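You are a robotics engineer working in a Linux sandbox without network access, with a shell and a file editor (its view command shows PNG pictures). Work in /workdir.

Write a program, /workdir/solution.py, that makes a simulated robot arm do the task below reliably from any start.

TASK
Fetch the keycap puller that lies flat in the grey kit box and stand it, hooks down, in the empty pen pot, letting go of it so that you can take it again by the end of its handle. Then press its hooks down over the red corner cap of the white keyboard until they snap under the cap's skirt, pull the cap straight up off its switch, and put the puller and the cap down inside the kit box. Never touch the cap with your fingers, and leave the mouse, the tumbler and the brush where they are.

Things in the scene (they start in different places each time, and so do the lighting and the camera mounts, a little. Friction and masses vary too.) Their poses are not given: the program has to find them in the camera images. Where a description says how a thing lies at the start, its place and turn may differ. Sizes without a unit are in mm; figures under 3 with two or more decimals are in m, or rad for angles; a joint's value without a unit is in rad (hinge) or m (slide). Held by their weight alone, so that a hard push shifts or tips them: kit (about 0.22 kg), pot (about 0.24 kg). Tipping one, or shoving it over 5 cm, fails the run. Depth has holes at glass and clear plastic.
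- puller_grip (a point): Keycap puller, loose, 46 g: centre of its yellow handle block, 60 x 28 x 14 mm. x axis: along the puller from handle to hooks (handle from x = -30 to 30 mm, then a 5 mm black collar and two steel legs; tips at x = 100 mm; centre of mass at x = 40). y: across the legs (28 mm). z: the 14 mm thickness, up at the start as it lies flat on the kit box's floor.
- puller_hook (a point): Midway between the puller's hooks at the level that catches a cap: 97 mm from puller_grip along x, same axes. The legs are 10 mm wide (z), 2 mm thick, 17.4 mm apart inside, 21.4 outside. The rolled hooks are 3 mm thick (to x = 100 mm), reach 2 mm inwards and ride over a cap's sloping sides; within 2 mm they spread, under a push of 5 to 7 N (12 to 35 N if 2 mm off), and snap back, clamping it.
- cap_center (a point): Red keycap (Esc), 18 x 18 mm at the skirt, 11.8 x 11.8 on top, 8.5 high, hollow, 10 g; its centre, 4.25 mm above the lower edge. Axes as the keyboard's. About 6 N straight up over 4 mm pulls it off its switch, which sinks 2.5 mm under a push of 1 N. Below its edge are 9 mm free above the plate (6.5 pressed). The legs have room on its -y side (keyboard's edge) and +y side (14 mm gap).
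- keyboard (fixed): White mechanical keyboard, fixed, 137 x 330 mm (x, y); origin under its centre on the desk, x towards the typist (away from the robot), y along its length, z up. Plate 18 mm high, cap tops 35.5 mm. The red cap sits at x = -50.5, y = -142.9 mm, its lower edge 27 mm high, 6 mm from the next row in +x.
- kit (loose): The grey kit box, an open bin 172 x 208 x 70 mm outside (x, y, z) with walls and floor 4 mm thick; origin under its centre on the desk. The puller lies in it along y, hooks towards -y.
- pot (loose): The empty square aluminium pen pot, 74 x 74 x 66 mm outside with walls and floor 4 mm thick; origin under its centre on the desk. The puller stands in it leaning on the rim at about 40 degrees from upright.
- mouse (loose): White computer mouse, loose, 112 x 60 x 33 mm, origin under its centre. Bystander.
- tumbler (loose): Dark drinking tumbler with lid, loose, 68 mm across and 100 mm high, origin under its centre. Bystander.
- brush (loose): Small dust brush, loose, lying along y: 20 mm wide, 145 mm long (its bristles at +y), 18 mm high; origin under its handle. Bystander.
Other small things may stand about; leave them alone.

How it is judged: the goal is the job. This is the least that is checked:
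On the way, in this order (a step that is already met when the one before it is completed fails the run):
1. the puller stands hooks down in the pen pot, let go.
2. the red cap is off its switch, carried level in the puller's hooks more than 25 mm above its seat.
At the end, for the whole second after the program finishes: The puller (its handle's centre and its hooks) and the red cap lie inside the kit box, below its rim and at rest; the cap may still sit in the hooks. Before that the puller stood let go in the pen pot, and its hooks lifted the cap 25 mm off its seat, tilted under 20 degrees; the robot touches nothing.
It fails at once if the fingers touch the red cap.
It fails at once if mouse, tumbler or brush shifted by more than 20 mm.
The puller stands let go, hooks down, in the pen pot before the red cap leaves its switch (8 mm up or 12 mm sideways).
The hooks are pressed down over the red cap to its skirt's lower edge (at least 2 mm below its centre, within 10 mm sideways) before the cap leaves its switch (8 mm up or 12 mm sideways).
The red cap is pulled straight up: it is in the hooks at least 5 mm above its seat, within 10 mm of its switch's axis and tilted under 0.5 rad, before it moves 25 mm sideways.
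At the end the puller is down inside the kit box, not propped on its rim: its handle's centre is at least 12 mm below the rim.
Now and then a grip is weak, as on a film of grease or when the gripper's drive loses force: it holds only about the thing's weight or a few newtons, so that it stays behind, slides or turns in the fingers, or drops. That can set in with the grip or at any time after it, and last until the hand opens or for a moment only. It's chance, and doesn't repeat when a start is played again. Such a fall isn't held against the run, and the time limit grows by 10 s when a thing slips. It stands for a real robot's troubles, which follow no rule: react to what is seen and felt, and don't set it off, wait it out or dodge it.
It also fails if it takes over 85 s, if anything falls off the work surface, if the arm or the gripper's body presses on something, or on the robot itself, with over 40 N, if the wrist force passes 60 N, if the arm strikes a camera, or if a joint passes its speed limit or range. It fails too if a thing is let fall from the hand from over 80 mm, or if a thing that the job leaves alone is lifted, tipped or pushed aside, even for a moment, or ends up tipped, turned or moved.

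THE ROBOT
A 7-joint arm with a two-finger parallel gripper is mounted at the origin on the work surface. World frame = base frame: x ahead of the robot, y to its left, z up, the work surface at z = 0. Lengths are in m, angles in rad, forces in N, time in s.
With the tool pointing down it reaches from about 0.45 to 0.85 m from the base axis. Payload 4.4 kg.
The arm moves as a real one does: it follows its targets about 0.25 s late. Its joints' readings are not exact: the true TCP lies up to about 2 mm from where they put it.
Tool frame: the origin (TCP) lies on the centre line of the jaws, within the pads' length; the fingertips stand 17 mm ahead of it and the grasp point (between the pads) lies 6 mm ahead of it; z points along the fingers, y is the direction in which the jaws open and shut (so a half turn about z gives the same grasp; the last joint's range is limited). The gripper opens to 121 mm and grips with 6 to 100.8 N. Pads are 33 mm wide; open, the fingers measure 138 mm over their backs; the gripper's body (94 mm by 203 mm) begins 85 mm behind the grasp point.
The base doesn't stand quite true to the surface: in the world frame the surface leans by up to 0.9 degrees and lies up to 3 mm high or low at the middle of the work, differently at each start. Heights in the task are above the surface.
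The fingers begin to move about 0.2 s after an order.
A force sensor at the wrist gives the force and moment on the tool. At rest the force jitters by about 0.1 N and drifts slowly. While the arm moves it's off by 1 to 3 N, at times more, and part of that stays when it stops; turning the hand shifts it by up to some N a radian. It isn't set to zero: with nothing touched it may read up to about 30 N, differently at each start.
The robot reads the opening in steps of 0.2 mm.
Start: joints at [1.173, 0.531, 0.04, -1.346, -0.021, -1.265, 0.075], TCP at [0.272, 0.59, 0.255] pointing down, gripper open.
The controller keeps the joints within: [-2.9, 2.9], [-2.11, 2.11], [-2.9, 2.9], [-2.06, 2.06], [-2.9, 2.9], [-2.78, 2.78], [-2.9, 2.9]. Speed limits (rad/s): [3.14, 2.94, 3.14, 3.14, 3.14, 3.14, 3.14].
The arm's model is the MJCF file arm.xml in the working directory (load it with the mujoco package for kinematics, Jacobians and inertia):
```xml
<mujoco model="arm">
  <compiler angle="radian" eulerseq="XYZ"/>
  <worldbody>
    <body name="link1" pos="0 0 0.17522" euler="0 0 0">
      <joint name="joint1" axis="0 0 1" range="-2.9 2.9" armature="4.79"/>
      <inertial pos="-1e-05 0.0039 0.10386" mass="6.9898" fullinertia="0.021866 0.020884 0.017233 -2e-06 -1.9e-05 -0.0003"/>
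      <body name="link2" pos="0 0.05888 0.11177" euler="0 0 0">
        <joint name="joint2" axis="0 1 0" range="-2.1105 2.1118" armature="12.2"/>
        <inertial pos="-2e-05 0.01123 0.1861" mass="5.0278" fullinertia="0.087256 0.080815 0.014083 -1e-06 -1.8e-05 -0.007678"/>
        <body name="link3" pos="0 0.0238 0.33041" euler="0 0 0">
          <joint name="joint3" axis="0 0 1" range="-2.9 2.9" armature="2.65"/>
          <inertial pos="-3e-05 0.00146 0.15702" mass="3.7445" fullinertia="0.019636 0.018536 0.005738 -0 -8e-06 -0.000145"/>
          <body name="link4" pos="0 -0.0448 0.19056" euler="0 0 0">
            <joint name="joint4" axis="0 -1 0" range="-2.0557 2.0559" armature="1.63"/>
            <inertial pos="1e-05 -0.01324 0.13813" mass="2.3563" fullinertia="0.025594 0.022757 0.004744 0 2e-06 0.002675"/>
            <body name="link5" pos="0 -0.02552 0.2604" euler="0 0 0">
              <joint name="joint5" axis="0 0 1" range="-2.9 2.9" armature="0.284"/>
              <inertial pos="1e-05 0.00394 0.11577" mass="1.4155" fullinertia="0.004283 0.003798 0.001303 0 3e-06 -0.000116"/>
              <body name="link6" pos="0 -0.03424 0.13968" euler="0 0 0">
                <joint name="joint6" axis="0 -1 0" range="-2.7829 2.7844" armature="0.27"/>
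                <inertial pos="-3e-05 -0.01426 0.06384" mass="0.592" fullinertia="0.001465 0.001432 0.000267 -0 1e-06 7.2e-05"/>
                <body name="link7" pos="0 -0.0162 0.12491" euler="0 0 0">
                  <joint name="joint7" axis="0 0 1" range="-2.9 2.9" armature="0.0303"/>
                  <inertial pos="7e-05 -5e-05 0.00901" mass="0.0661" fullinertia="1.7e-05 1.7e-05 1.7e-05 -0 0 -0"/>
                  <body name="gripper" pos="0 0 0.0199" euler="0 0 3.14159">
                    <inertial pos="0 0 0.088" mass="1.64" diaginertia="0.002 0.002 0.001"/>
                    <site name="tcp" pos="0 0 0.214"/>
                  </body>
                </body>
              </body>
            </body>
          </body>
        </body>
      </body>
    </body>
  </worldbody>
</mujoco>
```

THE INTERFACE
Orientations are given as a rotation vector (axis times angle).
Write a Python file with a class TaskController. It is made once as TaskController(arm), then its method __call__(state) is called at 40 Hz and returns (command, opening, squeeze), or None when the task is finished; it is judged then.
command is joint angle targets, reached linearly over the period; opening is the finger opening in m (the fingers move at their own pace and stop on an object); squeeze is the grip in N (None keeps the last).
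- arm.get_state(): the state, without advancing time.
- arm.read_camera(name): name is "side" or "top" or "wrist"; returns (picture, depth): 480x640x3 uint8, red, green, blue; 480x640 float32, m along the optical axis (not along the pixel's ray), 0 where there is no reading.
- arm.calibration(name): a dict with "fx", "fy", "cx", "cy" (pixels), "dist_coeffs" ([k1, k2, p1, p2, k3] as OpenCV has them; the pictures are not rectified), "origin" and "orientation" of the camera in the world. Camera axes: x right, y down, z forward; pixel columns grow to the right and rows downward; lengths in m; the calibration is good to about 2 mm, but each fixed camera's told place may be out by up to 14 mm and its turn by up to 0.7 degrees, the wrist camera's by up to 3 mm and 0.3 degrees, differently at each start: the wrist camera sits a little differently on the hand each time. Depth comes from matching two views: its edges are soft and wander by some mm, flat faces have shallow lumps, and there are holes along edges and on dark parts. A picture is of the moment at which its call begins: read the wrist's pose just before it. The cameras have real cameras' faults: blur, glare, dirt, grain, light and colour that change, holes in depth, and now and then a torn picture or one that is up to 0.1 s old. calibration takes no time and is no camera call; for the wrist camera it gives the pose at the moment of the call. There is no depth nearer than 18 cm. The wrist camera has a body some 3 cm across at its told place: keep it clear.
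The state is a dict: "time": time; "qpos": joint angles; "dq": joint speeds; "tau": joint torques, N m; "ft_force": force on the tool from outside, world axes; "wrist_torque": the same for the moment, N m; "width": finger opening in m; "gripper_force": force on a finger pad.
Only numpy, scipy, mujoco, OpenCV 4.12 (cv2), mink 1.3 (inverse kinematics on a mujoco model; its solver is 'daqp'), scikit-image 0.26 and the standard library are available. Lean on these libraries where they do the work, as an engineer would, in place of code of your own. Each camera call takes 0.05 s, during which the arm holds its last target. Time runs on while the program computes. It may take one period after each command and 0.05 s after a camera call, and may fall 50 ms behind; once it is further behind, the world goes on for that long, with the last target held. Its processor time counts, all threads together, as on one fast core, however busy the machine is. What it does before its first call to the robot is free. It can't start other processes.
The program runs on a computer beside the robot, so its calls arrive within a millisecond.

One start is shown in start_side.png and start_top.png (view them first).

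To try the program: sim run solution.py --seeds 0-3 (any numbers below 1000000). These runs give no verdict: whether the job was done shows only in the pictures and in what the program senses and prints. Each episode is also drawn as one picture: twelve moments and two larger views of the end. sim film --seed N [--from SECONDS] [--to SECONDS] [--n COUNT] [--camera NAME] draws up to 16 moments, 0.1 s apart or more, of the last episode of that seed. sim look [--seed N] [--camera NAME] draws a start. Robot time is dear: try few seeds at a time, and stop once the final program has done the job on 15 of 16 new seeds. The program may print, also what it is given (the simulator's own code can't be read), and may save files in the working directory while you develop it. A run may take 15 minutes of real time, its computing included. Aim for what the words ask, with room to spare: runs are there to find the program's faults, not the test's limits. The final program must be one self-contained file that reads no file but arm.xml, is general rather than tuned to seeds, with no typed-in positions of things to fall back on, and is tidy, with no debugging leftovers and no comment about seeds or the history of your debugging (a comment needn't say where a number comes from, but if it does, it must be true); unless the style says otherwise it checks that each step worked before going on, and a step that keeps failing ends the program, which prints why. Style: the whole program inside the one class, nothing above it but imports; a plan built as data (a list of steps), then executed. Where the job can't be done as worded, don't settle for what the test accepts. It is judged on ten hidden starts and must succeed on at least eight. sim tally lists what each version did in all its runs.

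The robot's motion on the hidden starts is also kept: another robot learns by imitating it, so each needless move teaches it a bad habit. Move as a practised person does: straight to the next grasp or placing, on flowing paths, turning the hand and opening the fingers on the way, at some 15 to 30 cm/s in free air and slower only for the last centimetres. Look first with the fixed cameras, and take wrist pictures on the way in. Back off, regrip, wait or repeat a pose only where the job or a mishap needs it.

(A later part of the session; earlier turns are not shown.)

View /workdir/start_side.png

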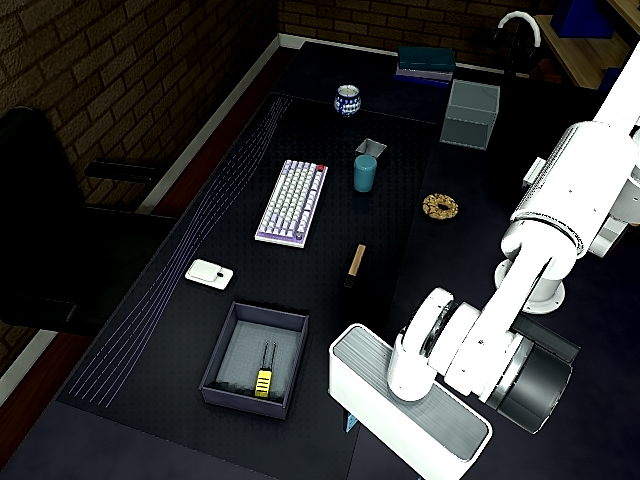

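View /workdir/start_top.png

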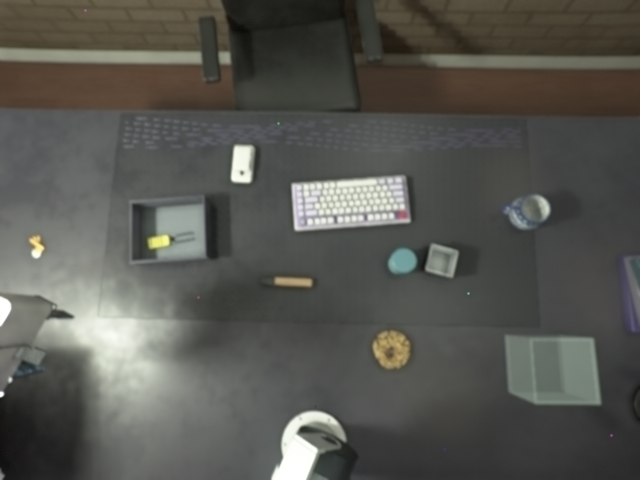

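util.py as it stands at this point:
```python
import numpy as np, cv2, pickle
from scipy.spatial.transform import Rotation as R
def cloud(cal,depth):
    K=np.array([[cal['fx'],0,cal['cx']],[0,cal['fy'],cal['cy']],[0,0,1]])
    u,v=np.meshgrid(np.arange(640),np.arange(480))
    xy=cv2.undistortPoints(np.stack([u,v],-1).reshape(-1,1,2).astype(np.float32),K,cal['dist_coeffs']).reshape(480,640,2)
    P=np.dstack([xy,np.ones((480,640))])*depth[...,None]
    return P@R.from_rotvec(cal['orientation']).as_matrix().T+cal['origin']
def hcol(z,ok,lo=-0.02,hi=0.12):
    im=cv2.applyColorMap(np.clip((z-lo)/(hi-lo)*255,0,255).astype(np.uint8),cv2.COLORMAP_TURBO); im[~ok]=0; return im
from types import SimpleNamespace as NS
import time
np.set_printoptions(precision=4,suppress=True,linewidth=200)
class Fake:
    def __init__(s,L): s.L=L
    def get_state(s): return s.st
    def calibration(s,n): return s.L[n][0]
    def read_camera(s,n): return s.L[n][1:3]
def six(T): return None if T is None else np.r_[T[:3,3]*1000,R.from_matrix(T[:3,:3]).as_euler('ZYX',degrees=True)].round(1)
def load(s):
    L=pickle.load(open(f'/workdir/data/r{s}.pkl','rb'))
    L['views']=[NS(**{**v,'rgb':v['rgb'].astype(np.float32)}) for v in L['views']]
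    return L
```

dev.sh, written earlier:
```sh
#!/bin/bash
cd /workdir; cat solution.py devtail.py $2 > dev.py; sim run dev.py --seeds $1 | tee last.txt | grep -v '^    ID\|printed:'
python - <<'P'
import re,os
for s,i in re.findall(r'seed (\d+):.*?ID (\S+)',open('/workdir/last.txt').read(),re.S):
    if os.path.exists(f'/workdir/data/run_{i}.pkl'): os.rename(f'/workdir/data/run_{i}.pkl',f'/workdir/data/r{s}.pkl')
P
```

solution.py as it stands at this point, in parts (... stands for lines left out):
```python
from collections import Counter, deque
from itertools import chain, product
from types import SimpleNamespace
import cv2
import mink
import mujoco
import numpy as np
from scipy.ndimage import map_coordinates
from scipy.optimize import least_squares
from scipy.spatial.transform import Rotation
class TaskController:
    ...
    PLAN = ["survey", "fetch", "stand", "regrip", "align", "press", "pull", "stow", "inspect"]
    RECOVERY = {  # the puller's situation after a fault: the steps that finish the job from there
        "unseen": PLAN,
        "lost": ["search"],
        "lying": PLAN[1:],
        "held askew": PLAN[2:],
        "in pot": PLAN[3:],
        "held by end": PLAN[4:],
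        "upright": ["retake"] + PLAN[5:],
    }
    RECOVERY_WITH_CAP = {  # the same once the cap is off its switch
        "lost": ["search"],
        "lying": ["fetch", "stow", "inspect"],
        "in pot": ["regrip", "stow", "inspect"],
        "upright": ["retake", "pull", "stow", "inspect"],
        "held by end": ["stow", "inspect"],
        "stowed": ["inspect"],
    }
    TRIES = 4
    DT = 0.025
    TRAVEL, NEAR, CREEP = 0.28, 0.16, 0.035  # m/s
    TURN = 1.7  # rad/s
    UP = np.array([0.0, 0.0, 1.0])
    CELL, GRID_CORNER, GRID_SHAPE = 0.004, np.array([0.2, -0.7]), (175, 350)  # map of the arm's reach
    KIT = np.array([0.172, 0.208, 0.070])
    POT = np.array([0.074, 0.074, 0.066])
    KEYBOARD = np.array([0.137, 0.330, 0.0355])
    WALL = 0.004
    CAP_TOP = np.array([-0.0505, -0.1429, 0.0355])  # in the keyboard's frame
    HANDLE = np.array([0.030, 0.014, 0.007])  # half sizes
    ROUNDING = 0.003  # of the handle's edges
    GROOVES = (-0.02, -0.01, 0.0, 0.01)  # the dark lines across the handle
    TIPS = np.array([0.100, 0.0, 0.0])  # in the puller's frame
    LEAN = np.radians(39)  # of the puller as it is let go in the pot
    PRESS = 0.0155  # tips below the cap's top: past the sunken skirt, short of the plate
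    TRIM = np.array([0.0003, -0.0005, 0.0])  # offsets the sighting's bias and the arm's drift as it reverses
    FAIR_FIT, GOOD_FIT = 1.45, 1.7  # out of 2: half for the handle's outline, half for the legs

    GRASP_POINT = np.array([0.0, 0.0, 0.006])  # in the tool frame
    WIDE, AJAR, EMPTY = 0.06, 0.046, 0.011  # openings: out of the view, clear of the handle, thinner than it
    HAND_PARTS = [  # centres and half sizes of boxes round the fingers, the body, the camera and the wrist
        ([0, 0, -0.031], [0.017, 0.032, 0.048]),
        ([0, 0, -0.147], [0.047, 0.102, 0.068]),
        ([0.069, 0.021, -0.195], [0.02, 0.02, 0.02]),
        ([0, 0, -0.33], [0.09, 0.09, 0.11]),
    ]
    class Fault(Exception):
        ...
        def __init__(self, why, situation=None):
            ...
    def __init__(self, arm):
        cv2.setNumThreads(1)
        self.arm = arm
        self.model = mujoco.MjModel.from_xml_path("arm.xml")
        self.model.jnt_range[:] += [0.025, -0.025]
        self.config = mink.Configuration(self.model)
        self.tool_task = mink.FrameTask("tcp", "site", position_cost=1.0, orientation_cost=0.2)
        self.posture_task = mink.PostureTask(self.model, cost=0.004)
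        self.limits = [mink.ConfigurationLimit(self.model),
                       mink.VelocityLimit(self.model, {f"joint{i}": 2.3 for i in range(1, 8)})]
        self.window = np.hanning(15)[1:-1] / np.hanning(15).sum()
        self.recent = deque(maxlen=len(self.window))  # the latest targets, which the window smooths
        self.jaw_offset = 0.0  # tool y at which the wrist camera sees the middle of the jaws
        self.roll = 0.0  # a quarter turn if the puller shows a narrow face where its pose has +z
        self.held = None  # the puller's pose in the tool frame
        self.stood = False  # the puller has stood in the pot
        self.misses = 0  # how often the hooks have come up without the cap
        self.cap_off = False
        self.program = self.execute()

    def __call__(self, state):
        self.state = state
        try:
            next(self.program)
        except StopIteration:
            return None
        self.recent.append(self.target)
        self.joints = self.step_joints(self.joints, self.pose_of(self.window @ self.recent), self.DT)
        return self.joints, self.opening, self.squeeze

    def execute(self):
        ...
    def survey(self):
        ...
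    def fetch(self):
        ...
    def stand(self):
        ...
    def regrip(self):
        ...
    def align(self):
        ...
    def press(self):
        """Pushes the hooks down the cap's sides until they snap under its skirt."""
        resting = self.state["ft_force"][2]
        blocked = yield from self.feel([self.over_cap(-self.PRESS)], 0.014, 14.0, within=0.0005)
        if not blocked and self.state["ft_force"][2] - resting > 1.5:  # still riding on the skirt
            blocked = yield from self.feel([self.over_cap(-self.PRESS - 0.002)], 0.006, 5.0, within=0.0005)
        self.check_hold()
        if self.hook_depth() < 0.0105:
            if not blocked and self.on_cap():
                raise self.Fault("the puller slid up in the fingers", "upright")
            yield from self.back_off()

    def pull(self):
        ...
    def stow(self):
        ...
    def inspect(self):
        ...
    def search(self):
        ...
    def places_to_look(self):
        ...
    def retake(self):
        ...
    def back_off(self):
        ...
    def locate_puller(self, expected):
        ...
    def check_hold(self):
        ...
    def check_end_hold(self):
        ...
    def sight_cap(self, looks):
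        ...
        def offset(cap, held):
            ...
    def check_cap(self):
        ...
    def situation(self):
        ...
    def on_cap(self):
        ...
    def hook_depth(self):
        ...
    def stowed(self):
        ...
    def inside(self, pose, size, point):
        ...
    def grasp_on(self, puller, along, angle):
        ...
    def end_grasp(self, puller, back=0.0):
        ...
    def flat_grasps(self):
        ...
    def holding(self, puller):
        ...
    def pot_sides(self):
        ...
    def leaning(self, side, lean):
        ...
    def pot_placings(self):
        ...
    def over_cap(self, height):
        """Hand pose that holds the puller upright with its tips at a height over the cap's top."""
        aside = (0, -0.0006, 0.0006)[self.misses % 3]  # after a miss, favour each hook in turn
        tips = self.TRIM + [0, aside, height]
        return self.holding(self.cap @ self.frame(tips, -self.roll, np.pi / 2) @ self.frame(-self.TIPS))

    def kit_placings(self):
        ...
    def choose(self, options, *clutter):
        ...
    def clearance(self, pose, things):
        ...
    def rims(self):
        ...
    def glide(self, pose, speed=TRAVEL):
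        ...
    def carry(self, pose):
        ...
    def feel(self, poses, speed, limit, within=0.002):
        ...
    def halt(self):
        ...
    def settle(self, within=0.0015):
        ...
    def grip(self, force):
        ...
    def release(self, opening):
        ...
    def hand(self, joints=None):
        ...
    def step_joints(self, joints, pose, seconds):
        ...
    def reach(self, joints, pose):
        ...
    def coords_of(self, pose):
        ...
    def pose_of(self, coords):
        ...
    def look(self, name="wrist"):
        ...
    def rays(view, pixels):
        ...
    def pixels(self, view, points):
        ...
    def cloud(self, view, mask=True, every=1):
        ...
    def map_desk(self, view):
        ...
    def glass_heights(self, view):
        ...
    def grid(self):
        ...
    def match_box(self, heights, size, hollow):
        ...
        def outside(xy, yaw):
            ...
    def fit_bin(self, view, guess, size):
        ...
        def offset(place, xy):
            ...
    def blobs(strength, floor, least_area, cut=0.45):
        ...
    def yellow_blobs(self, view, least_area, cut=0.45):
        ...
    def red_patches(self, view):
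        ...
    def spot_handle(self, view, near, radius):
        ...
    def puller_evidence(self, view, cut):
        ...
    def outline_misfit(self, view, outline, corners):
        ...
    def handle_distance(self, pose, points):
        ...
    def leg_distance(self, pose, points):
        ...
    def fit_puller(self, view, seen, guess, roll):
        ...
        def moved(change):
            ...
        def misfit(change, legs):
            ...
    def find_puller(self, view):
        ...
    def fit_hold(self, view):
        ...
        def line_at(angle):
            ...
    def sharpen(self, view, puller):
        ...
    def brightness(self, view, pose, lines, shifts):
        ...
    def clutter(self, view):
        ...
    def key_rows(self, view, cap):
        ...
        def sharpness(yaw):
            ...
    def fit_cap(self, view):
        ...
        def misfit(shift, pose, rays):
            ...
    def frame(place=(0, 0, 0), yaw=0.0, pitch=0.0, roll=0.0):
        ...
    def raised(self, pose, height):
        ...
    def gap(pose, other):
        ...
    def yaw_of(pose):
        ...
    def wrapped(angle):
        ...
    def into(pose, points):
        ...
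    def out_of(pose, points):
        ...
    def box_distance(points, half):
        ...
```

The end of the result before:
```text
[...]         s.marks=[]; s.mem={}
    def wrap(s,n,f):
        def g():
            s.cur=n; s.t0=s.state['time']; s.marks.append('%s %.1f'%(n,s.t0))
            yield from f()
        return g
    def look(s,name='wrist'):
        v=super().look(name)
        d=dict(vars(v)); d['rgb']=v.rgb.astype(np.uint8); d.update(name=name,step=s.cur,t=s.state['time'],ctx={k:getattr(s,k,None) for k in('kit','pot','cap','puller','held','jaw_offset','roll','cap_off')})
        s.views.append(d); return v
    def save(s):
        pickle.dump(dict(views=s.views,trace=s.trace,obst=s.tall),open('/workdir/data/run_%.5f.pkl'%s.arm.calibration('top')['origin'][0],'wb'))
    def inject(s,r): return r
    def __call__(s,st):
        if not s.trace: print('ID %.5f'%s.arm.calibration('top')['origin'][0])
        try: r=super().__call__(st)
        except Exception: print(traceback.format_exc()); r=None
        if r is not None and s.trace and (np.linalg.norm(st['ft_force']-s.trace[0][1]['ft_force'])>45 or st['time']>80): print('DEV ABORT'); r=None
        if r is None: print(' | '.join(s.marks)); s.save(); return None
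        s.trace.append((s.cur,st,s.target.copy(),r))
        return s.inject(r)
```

```bash
cd /workdir && export OPENBLAS_NUM_THREADS=1; python bias.py 0 1 2 3 4 5 6 7 8 9 11 12 14 103 103d 2>&1 | tail -25
cat > fy.py <<'E'
from util import *
import sys
from solution import TaskController as C
c=C(None)
W=420;H=260
ims=[]
for s in sys.argv[1:]:
    L=load(s);tr=L['trace']
    i0=[i for i in range(1,len(tr)) if tr[i][0]=='press' and tr[i-1][0]!='press']
    for i in i0[:2]:
        seg=tr[i:i+130];F=np.array([x[1]['ft_force'] for x in seg]);F-=F[15:25].mean(0)
        K=[v for v in L['views'] if v.step=='press'][0].ctx['cap'];F=F@K[:3,:3]
        P=np.array([c.into(K,c.hand(x[1]['qpos'])[:3,3]) for x in seg]);P-=P[20]
        im=np.full((H,W,3),255,np.uint8);cv2.line(im,(0,H//2),(W,H//2),(200,200,200))
        for y,col in((F[:,2]*20,(255,0,0)),(F[:,1]*20,(0,160,0)),(P[:,1]*1e5,(0,0,255)),(P[:,2]*5e3,(0,0,0))):
            cv2.polylines(im,[np.c_[np.arange(len(y))*W/130,H/2-y].astype(np.int32)],False,col)
        cv2.putText(im,s,(3,15),0,.5,0);ims.append(im)
while len(ims)%3: ims.append(ims[0]*0)
cv2.imwrite('pics/fy.png',np.vstack([np.hstack(ims[i:i+3]) for i in range(0,len(ims),3)]))
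E
python fy.py 103 103d 4 9 12 14 1 11
```

View /workdir/pics/fy.png

```text
    1 offset   0.2 Fy  -0.2 Mx  0.01 [-0.3 -0.1 -0.4 -0.3 -0.2] [-0.1 -0.1 -0.5 -0.2 -0.8]
    2 offset   0.6 Fy  -0.7 Mx -0.03 [-0.2 -0.1 -0.8 -0.7 -0.8] [ 0.5  0.4 -0.7 -0.3 -1.0]
    4 offset   0.7 Fy  -0.7 Mx -0.28 [ 1.2  0.7 -0.3  0.1 -0.0] [ 1.2  0.9 -0.3  0.1 -0.0]
    6 offset   0.4 Fy  -0.5 Mx -0.21 [-0.3 -0.4 -1.1 -0.5 -0.5] [ 0.3 -0.2 -0.7 -0.4 -0.8]
    7 offset   0.5 Fy  -0.7 Mx -0.24 [-0.1 -0.1 -0.8 -0.5 -0.8] [ 0.0 -0.1 -0.8 -0.6 -0.7]
    8 offset   0.4 Fy  -0.6 Mx -0.15 [ 0.5  0.1 -1.1 -0.5 -1.3] [ 0.3  0.2 -1.1 -0.5 -1.4]
    9 offset  -0.2 Fy   0.3 Mx -0.01 [ 0.1 -0.3 -0.6 -0.5 -0.5] [ 0.1 -0.3 -0.6 -0.5 -0.4]
   11 offset   0.2 Fy  -0.4 Mx -0.19 [ 0.8  0.6 -0.6 -0.0 -2.0] [ 0.1 -0.1 -1.5 -1.0 -0.8]
   12 offset   0.0 Fy   0.2 Mx  0.01 [-0.1 -0.3 -0.9 -0.4 -0.5] [ 0.0 -0.3 -0.8 -0.3 -0.0]
   14 offset   0.5 Fy  -0.6 Mx -0.21 [-0.1 -0.6 -0.7 -0.5 -0.6] [ 0.4 -0.2 -0.7 -0.4 -0.7]
  103 offset   0.3 Fy  -0.4 Mx -0.19 [ 0.8  0.3 -0.4 -0.1 -0.1] [ 0.7  0.2 -0.4 -0.3 -0.0]
 103d offset  -0.5 Fy   0.2 Mx  0.00 [-0.4 -0.7 -1.1 -0.7 -1.1] [-0.2 -0.4 -1.0 -0.8 -1.4]
hull, ratio, rim out, rim in, depth
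mean [ 0.2 -0.1 -0.7 -0.4 -0.7  0.3 -0.0 -0.7 -0.4 -0.7] 
std  [ 0.5  0.4  0.3  0.2  0.5  0.4  0.4  0.3  0.3  0.5]
```

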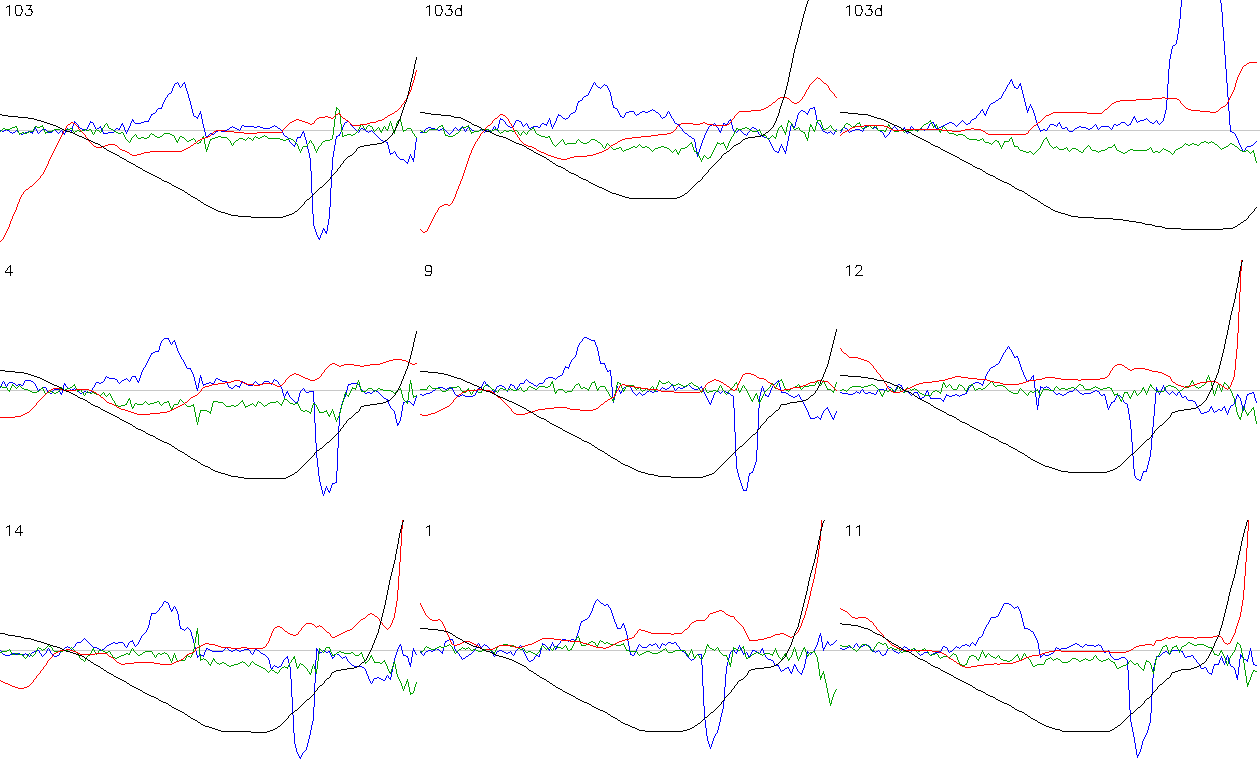

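```bash
cd /workdir && export OPENBLAS_NUM_THREADS=1; cat ed.py; python - <<'E'
from ed import *
rep('''    TRIM = np.array([0.0003, -0.0005, 0.0])  # offsets the sighting's bias and the arm's drift as it reverses
''','''    TRIM = np.array([0.0003, -0.0005, 0.0])  # offsets the bias with which the cap is sighted past the legs
    LEG_SPRING = 1100.0  # N/m: sideways push of the cap on hooks that are off its centre
''')
rep('''        self.jaw_offset = 0.0  #''','''        self.forces = deque(maxlen=10)  # the latest wrist forces, whose mean is steady
        self.jaw_offset = 0.0  #''')
rep('''        self.state = state
        try:''','''        self.state = state
        self.forces.append(np.array(state["ft_force"]))
        try:''')
rep('''        """Pushes the hooks down the cap's sides until they snap under its skirt."""
        resting = self.state["ft_force"][2]
        blocked = yield from self.feel([self.over_cap(-self.PRESS)], 0.014, 14.0, within=0.0005)
        if not blocked and self.state["ft_force"][2] - resting > 1.5:  # still riding on the skirt
            blocked = yield from self.feel([self.over_cap(-self.PRESS - 0.002)], 0.006, 5.0, within=0.0005)
''','''        """Pushes the hooks down the cap's sides until they snap under its skirt, and centres them by feel."""
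        yield from self.glide(self.over_cap(-0.005), 0.014)  # the arm lags, so the hooks are not yet touching
        free = np.mean(self.forces, axis=0)
        blocked = yield from self.feel([self.over_cap(-self.PRESS)], 0.014, 14.0, within=0.0005)
        if not blocked:
            _, sideways, upwards = (np.mean(self.forces, axis=0) - free) @ self.cap[:3, :3]
            favour = (0, -0.0005, 0.0005)[self.misses % 3]  # after a miss, each hook in turn
            self.cap = self.cap @ self.frame([0, np.clip(sideways / self.LEG_SPRING, -0.001, 0.001) + favour, 0])
            yield from self.glide(self.over_cap(-self.PRESS), self.CREEP)
            if upwards > 1.5:  # still riding on the skirt
                blocked = yield from self.feel([self.over_cap(-self.PRESS - 0.002)], 0.006, 5.0, within=0.0005)
''')
rep('''        aside = (0, -0.0006, 0.0006)[self.misses % 3]  # after a miss, favour each hook in turn
        tips = self.TRIM + [0, aside, height]
''','''        tips = self.TRIM + height * self.UP
''')
E
cp data/r4.pkl data/r4o.pkl; ./dev.sh 4,103; python bias.py 4 103; python fy.py 4o 4 103
```

View /workdir/pics/fy.png

```text
import re
def setfn(name,text,path='/workdir/solution.py'):
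    s=open(path).read()
    m=re.search(r'(    @staticmethod\n)?    def %s\(.*?(?=\n    def |\n    @|\n    # ---|\Z)'%name,s,re.S)
    assert m,name
    s=s[:m.start()]+(text.strip('\n')+'\n' if text else '')+s[m.end()+(0 if text else 1):];open(path,'w').write(s)
def rep(a,b,path='/workdir/solution.py'):
    s=open(path).read();assert s.count(a)==1,(a,s.count(a));open(path,'w').write(s.replace(a,b))
seed 4: ran (26.74 s, 0.29 s of it while the program computed)
  peaks (forces smoothed over 0.04 s; joint_speed as a share of its limit): {'wrist_N': 4.9, 'joint_speed': 0.54}
    Done: the puller and the cap lie in the kit box.
    survey 0.0 | fetch 0.3 | stand 4.8 | regrip 10.0 | align 13.5 | press 15.9 | pull 17.7 | stow 19.1 | inspect 24.8
seed 103: ran (29.27 s, 0.24 s of it while the program computed)
  peaks (forces smoothed over 0.04 s; joint_speed as a share of its limit): {'wrist_N': 4.82, 'joint_speed': 0.59}
    18.4 s, 'press': the puller slid up in the fingers; going on with 'retake'.
    Done: the puller and the cap lie in the kit box.
    survey 0.0 | fetch 0.3 | stand 4.9 | regrip 9.6 | align 13.0 | press 15.8 | retake 18.4 | press 19.2 | pull 20.6 | stow 22.0 | inspect 27.3
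seed 4 drawn, picture: /workdir/pics/film_40_4.png
seed 103 drawn, picture: /workdir/pics/film_40_103.png
2 run
    4 offset   0.2 Fy   0.1 Mx -0.10 [ 0.7  0.4 -0.7 -0.2 -0.7] [ 0.9  0.6 -0.6 -0.2 -0.6]
hull, ratio, rim out, rim in, depth
mean [ 0.7  0.4 -0.7 -0.2 -0.7  0.9  0.6 -0.6 -0.2 -0.6] 
std  [ 0.0  0.0  0.0  0.0  0.0  0.0  0.0  0.0  0.0  0.0]
```

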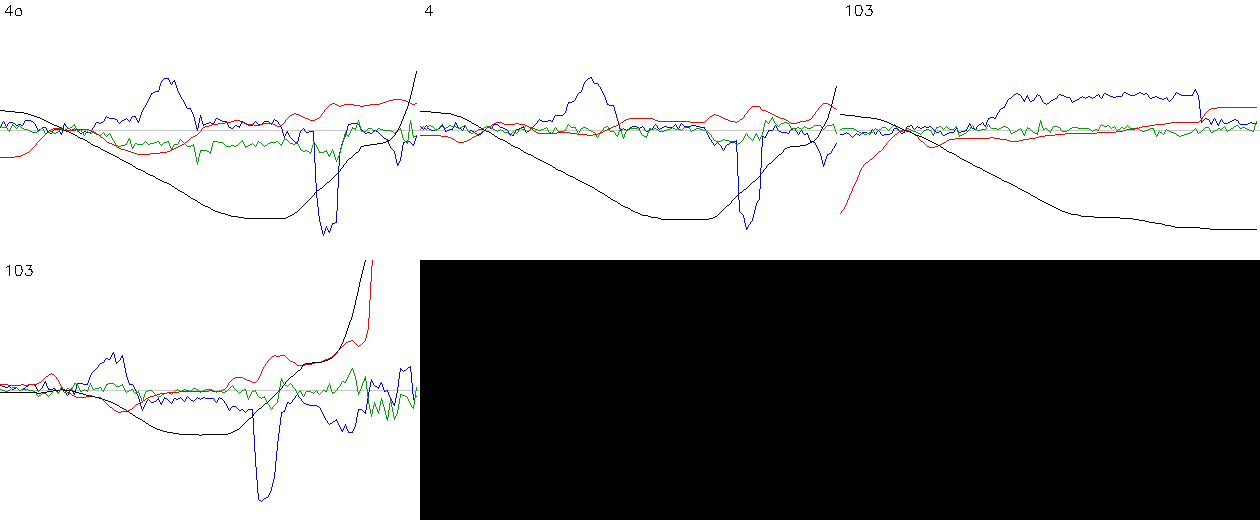

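```bash
cd /workdir && export OPENBLAS_NUM_THREADS=1; python - <<'E'
from ed import *
rep('''        yield from self.glide(self.over_cap(-0.005), 0.014)  # the arm lags, so the hooks are not yet touching
''','''        if self.hook_depth() < 0:
            yield from self.glide(self.over_cap(-0.005), 0.014)  # the arm lags, so the hooks are not yet touching
''')
E
sed -n '/    def align/,/    def stow/p' solution.py; awk 'length>120' solution.py; python -c "import solution"; sim run solution.py --seeds 200-203
```

```text
    def align(self):
        """Centres the hooks just over the cap: a millimetre to one side and only one of them catches."""
        self.check_end_hold()
        yield from self.carry(self.over_cap(0.035))
        yield from self.settle(0.004)
        for looks in (1, 3, 3, 3):
            offset = self.sight_cap(looks)
            if offset is None:
                continue
            if np.linalg.norm(offset - 0.005 * self.UP) < 0.004:
                yield from self.glide(self.over_cap(0.004), self.CREEP)
                return
            yield from self.glide(self.over_cap(0.005), 0.1)
            yield from self.settle(0.002)
        raise self.Fault("the red cap is not seen steadily", "held by end")

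    def press(self):
        """Pushes the hooks down the cap's sides until they snap under its skirt, and centres them by feel."""
        if self.hook_depth() < 0:
            yield from self.glide(self.over_cap(-0.005), 0.014)  # the arm lags, so the hooks are not yet touching
        free = np.mean(self.forces, axis=0)
        blocked = yield from self.feel([self.over_cap(-self.PRESS)], 0.014, 14.0, within=0.0005)
        if not blocked:
            _, sideways, upwards = (np.mean(self.forces, axis=0) - free) @ self.cap[:3, :3]
            favour = (0, -0.0005, 0.0005)[self.misses % 3]  # after a miss, each hook in turn
            self.cap = self.cap @ self.frame([0, np.clip(sideways / self.LEG_SPRING, -0.001, 0.001) + favour, 0])
            yield from self.glide(self.over_cap(-self.PRESS), self.CREEP)
            if upwards > 1.5:  # still riding on the skirt
                blocked = yield from self.feel([self.over_cap(-self.PRESS - 0.002)], 0.006, 5.0, within=0.0005)
        self.check_hold()
        if self.hook_depth() < 0.0105:
            if not blocked and self.on_cap():
                raise self.Fault("the puller slid up in the fingers", "upright")
            yield from self.back_off()

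    def pull(self):
        """Draws the cap straight up off its switch."""
        start = self.pose_of(self.target)
        if not self.cap_off:
            yield from self.glide(self.raised(start, self.hook_depth()), 0.025)
            yield from self.settle(0.002)
            self.check_cap()
        yield from self.glide(self.raised(start, 0.06), self.NEAR)

    def stow(self):
seed 200: ran (27.91 s, 0.23 s of it while the program computed)
  peaks (forces smoothed over 0.04 s; joint_speed as a share of its limit): {'wrist_N': 4.58, 'joint_speed': 0.55}
  printed:
    Done: the puller and the cap lie in the kit box.
seed 201: ran (29.15 s, 0.2 s of it while the program computed)
  peaks (forces smoothed over 0.04 s; joint_speed as a share of its limit): {'wrist_N': 4.78, 'joint_speed': 0.72}
  printed:
    Done: the puller and the cap lie in the kit box.
seed 202: ran (27.1 s, 0.2 s of it while the program computed)
  peaks (forces smoothed over 0.04 s; joint_speed as a share of its limit): {'wrist_N': 4.44, 'joint_speed': 0.55}
  printed:
    Done: the puller and the cap lie in the kit box.
seed 203: ran (27.67 s, 0.23 s of it while the program computed)
  peaks (forces smoothed over 0.04 s; joint_speed as a share of its limit): {'wrist_N': 5.02, 'joint_speed': 0.66}
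  printed:
    Done: the puller and the cap lie in the kit box.
seed 200 drawn, picture: /workdir/pics/film_44_200.png
seed 201 drawn, picture: /workdir/pics/film_44_201.png
seed 202 drawn, picture: /workdir/pics/film_44_202.png
seed 203 drawn, picture: /workdir/pics/film_44_203.png
4 run
```

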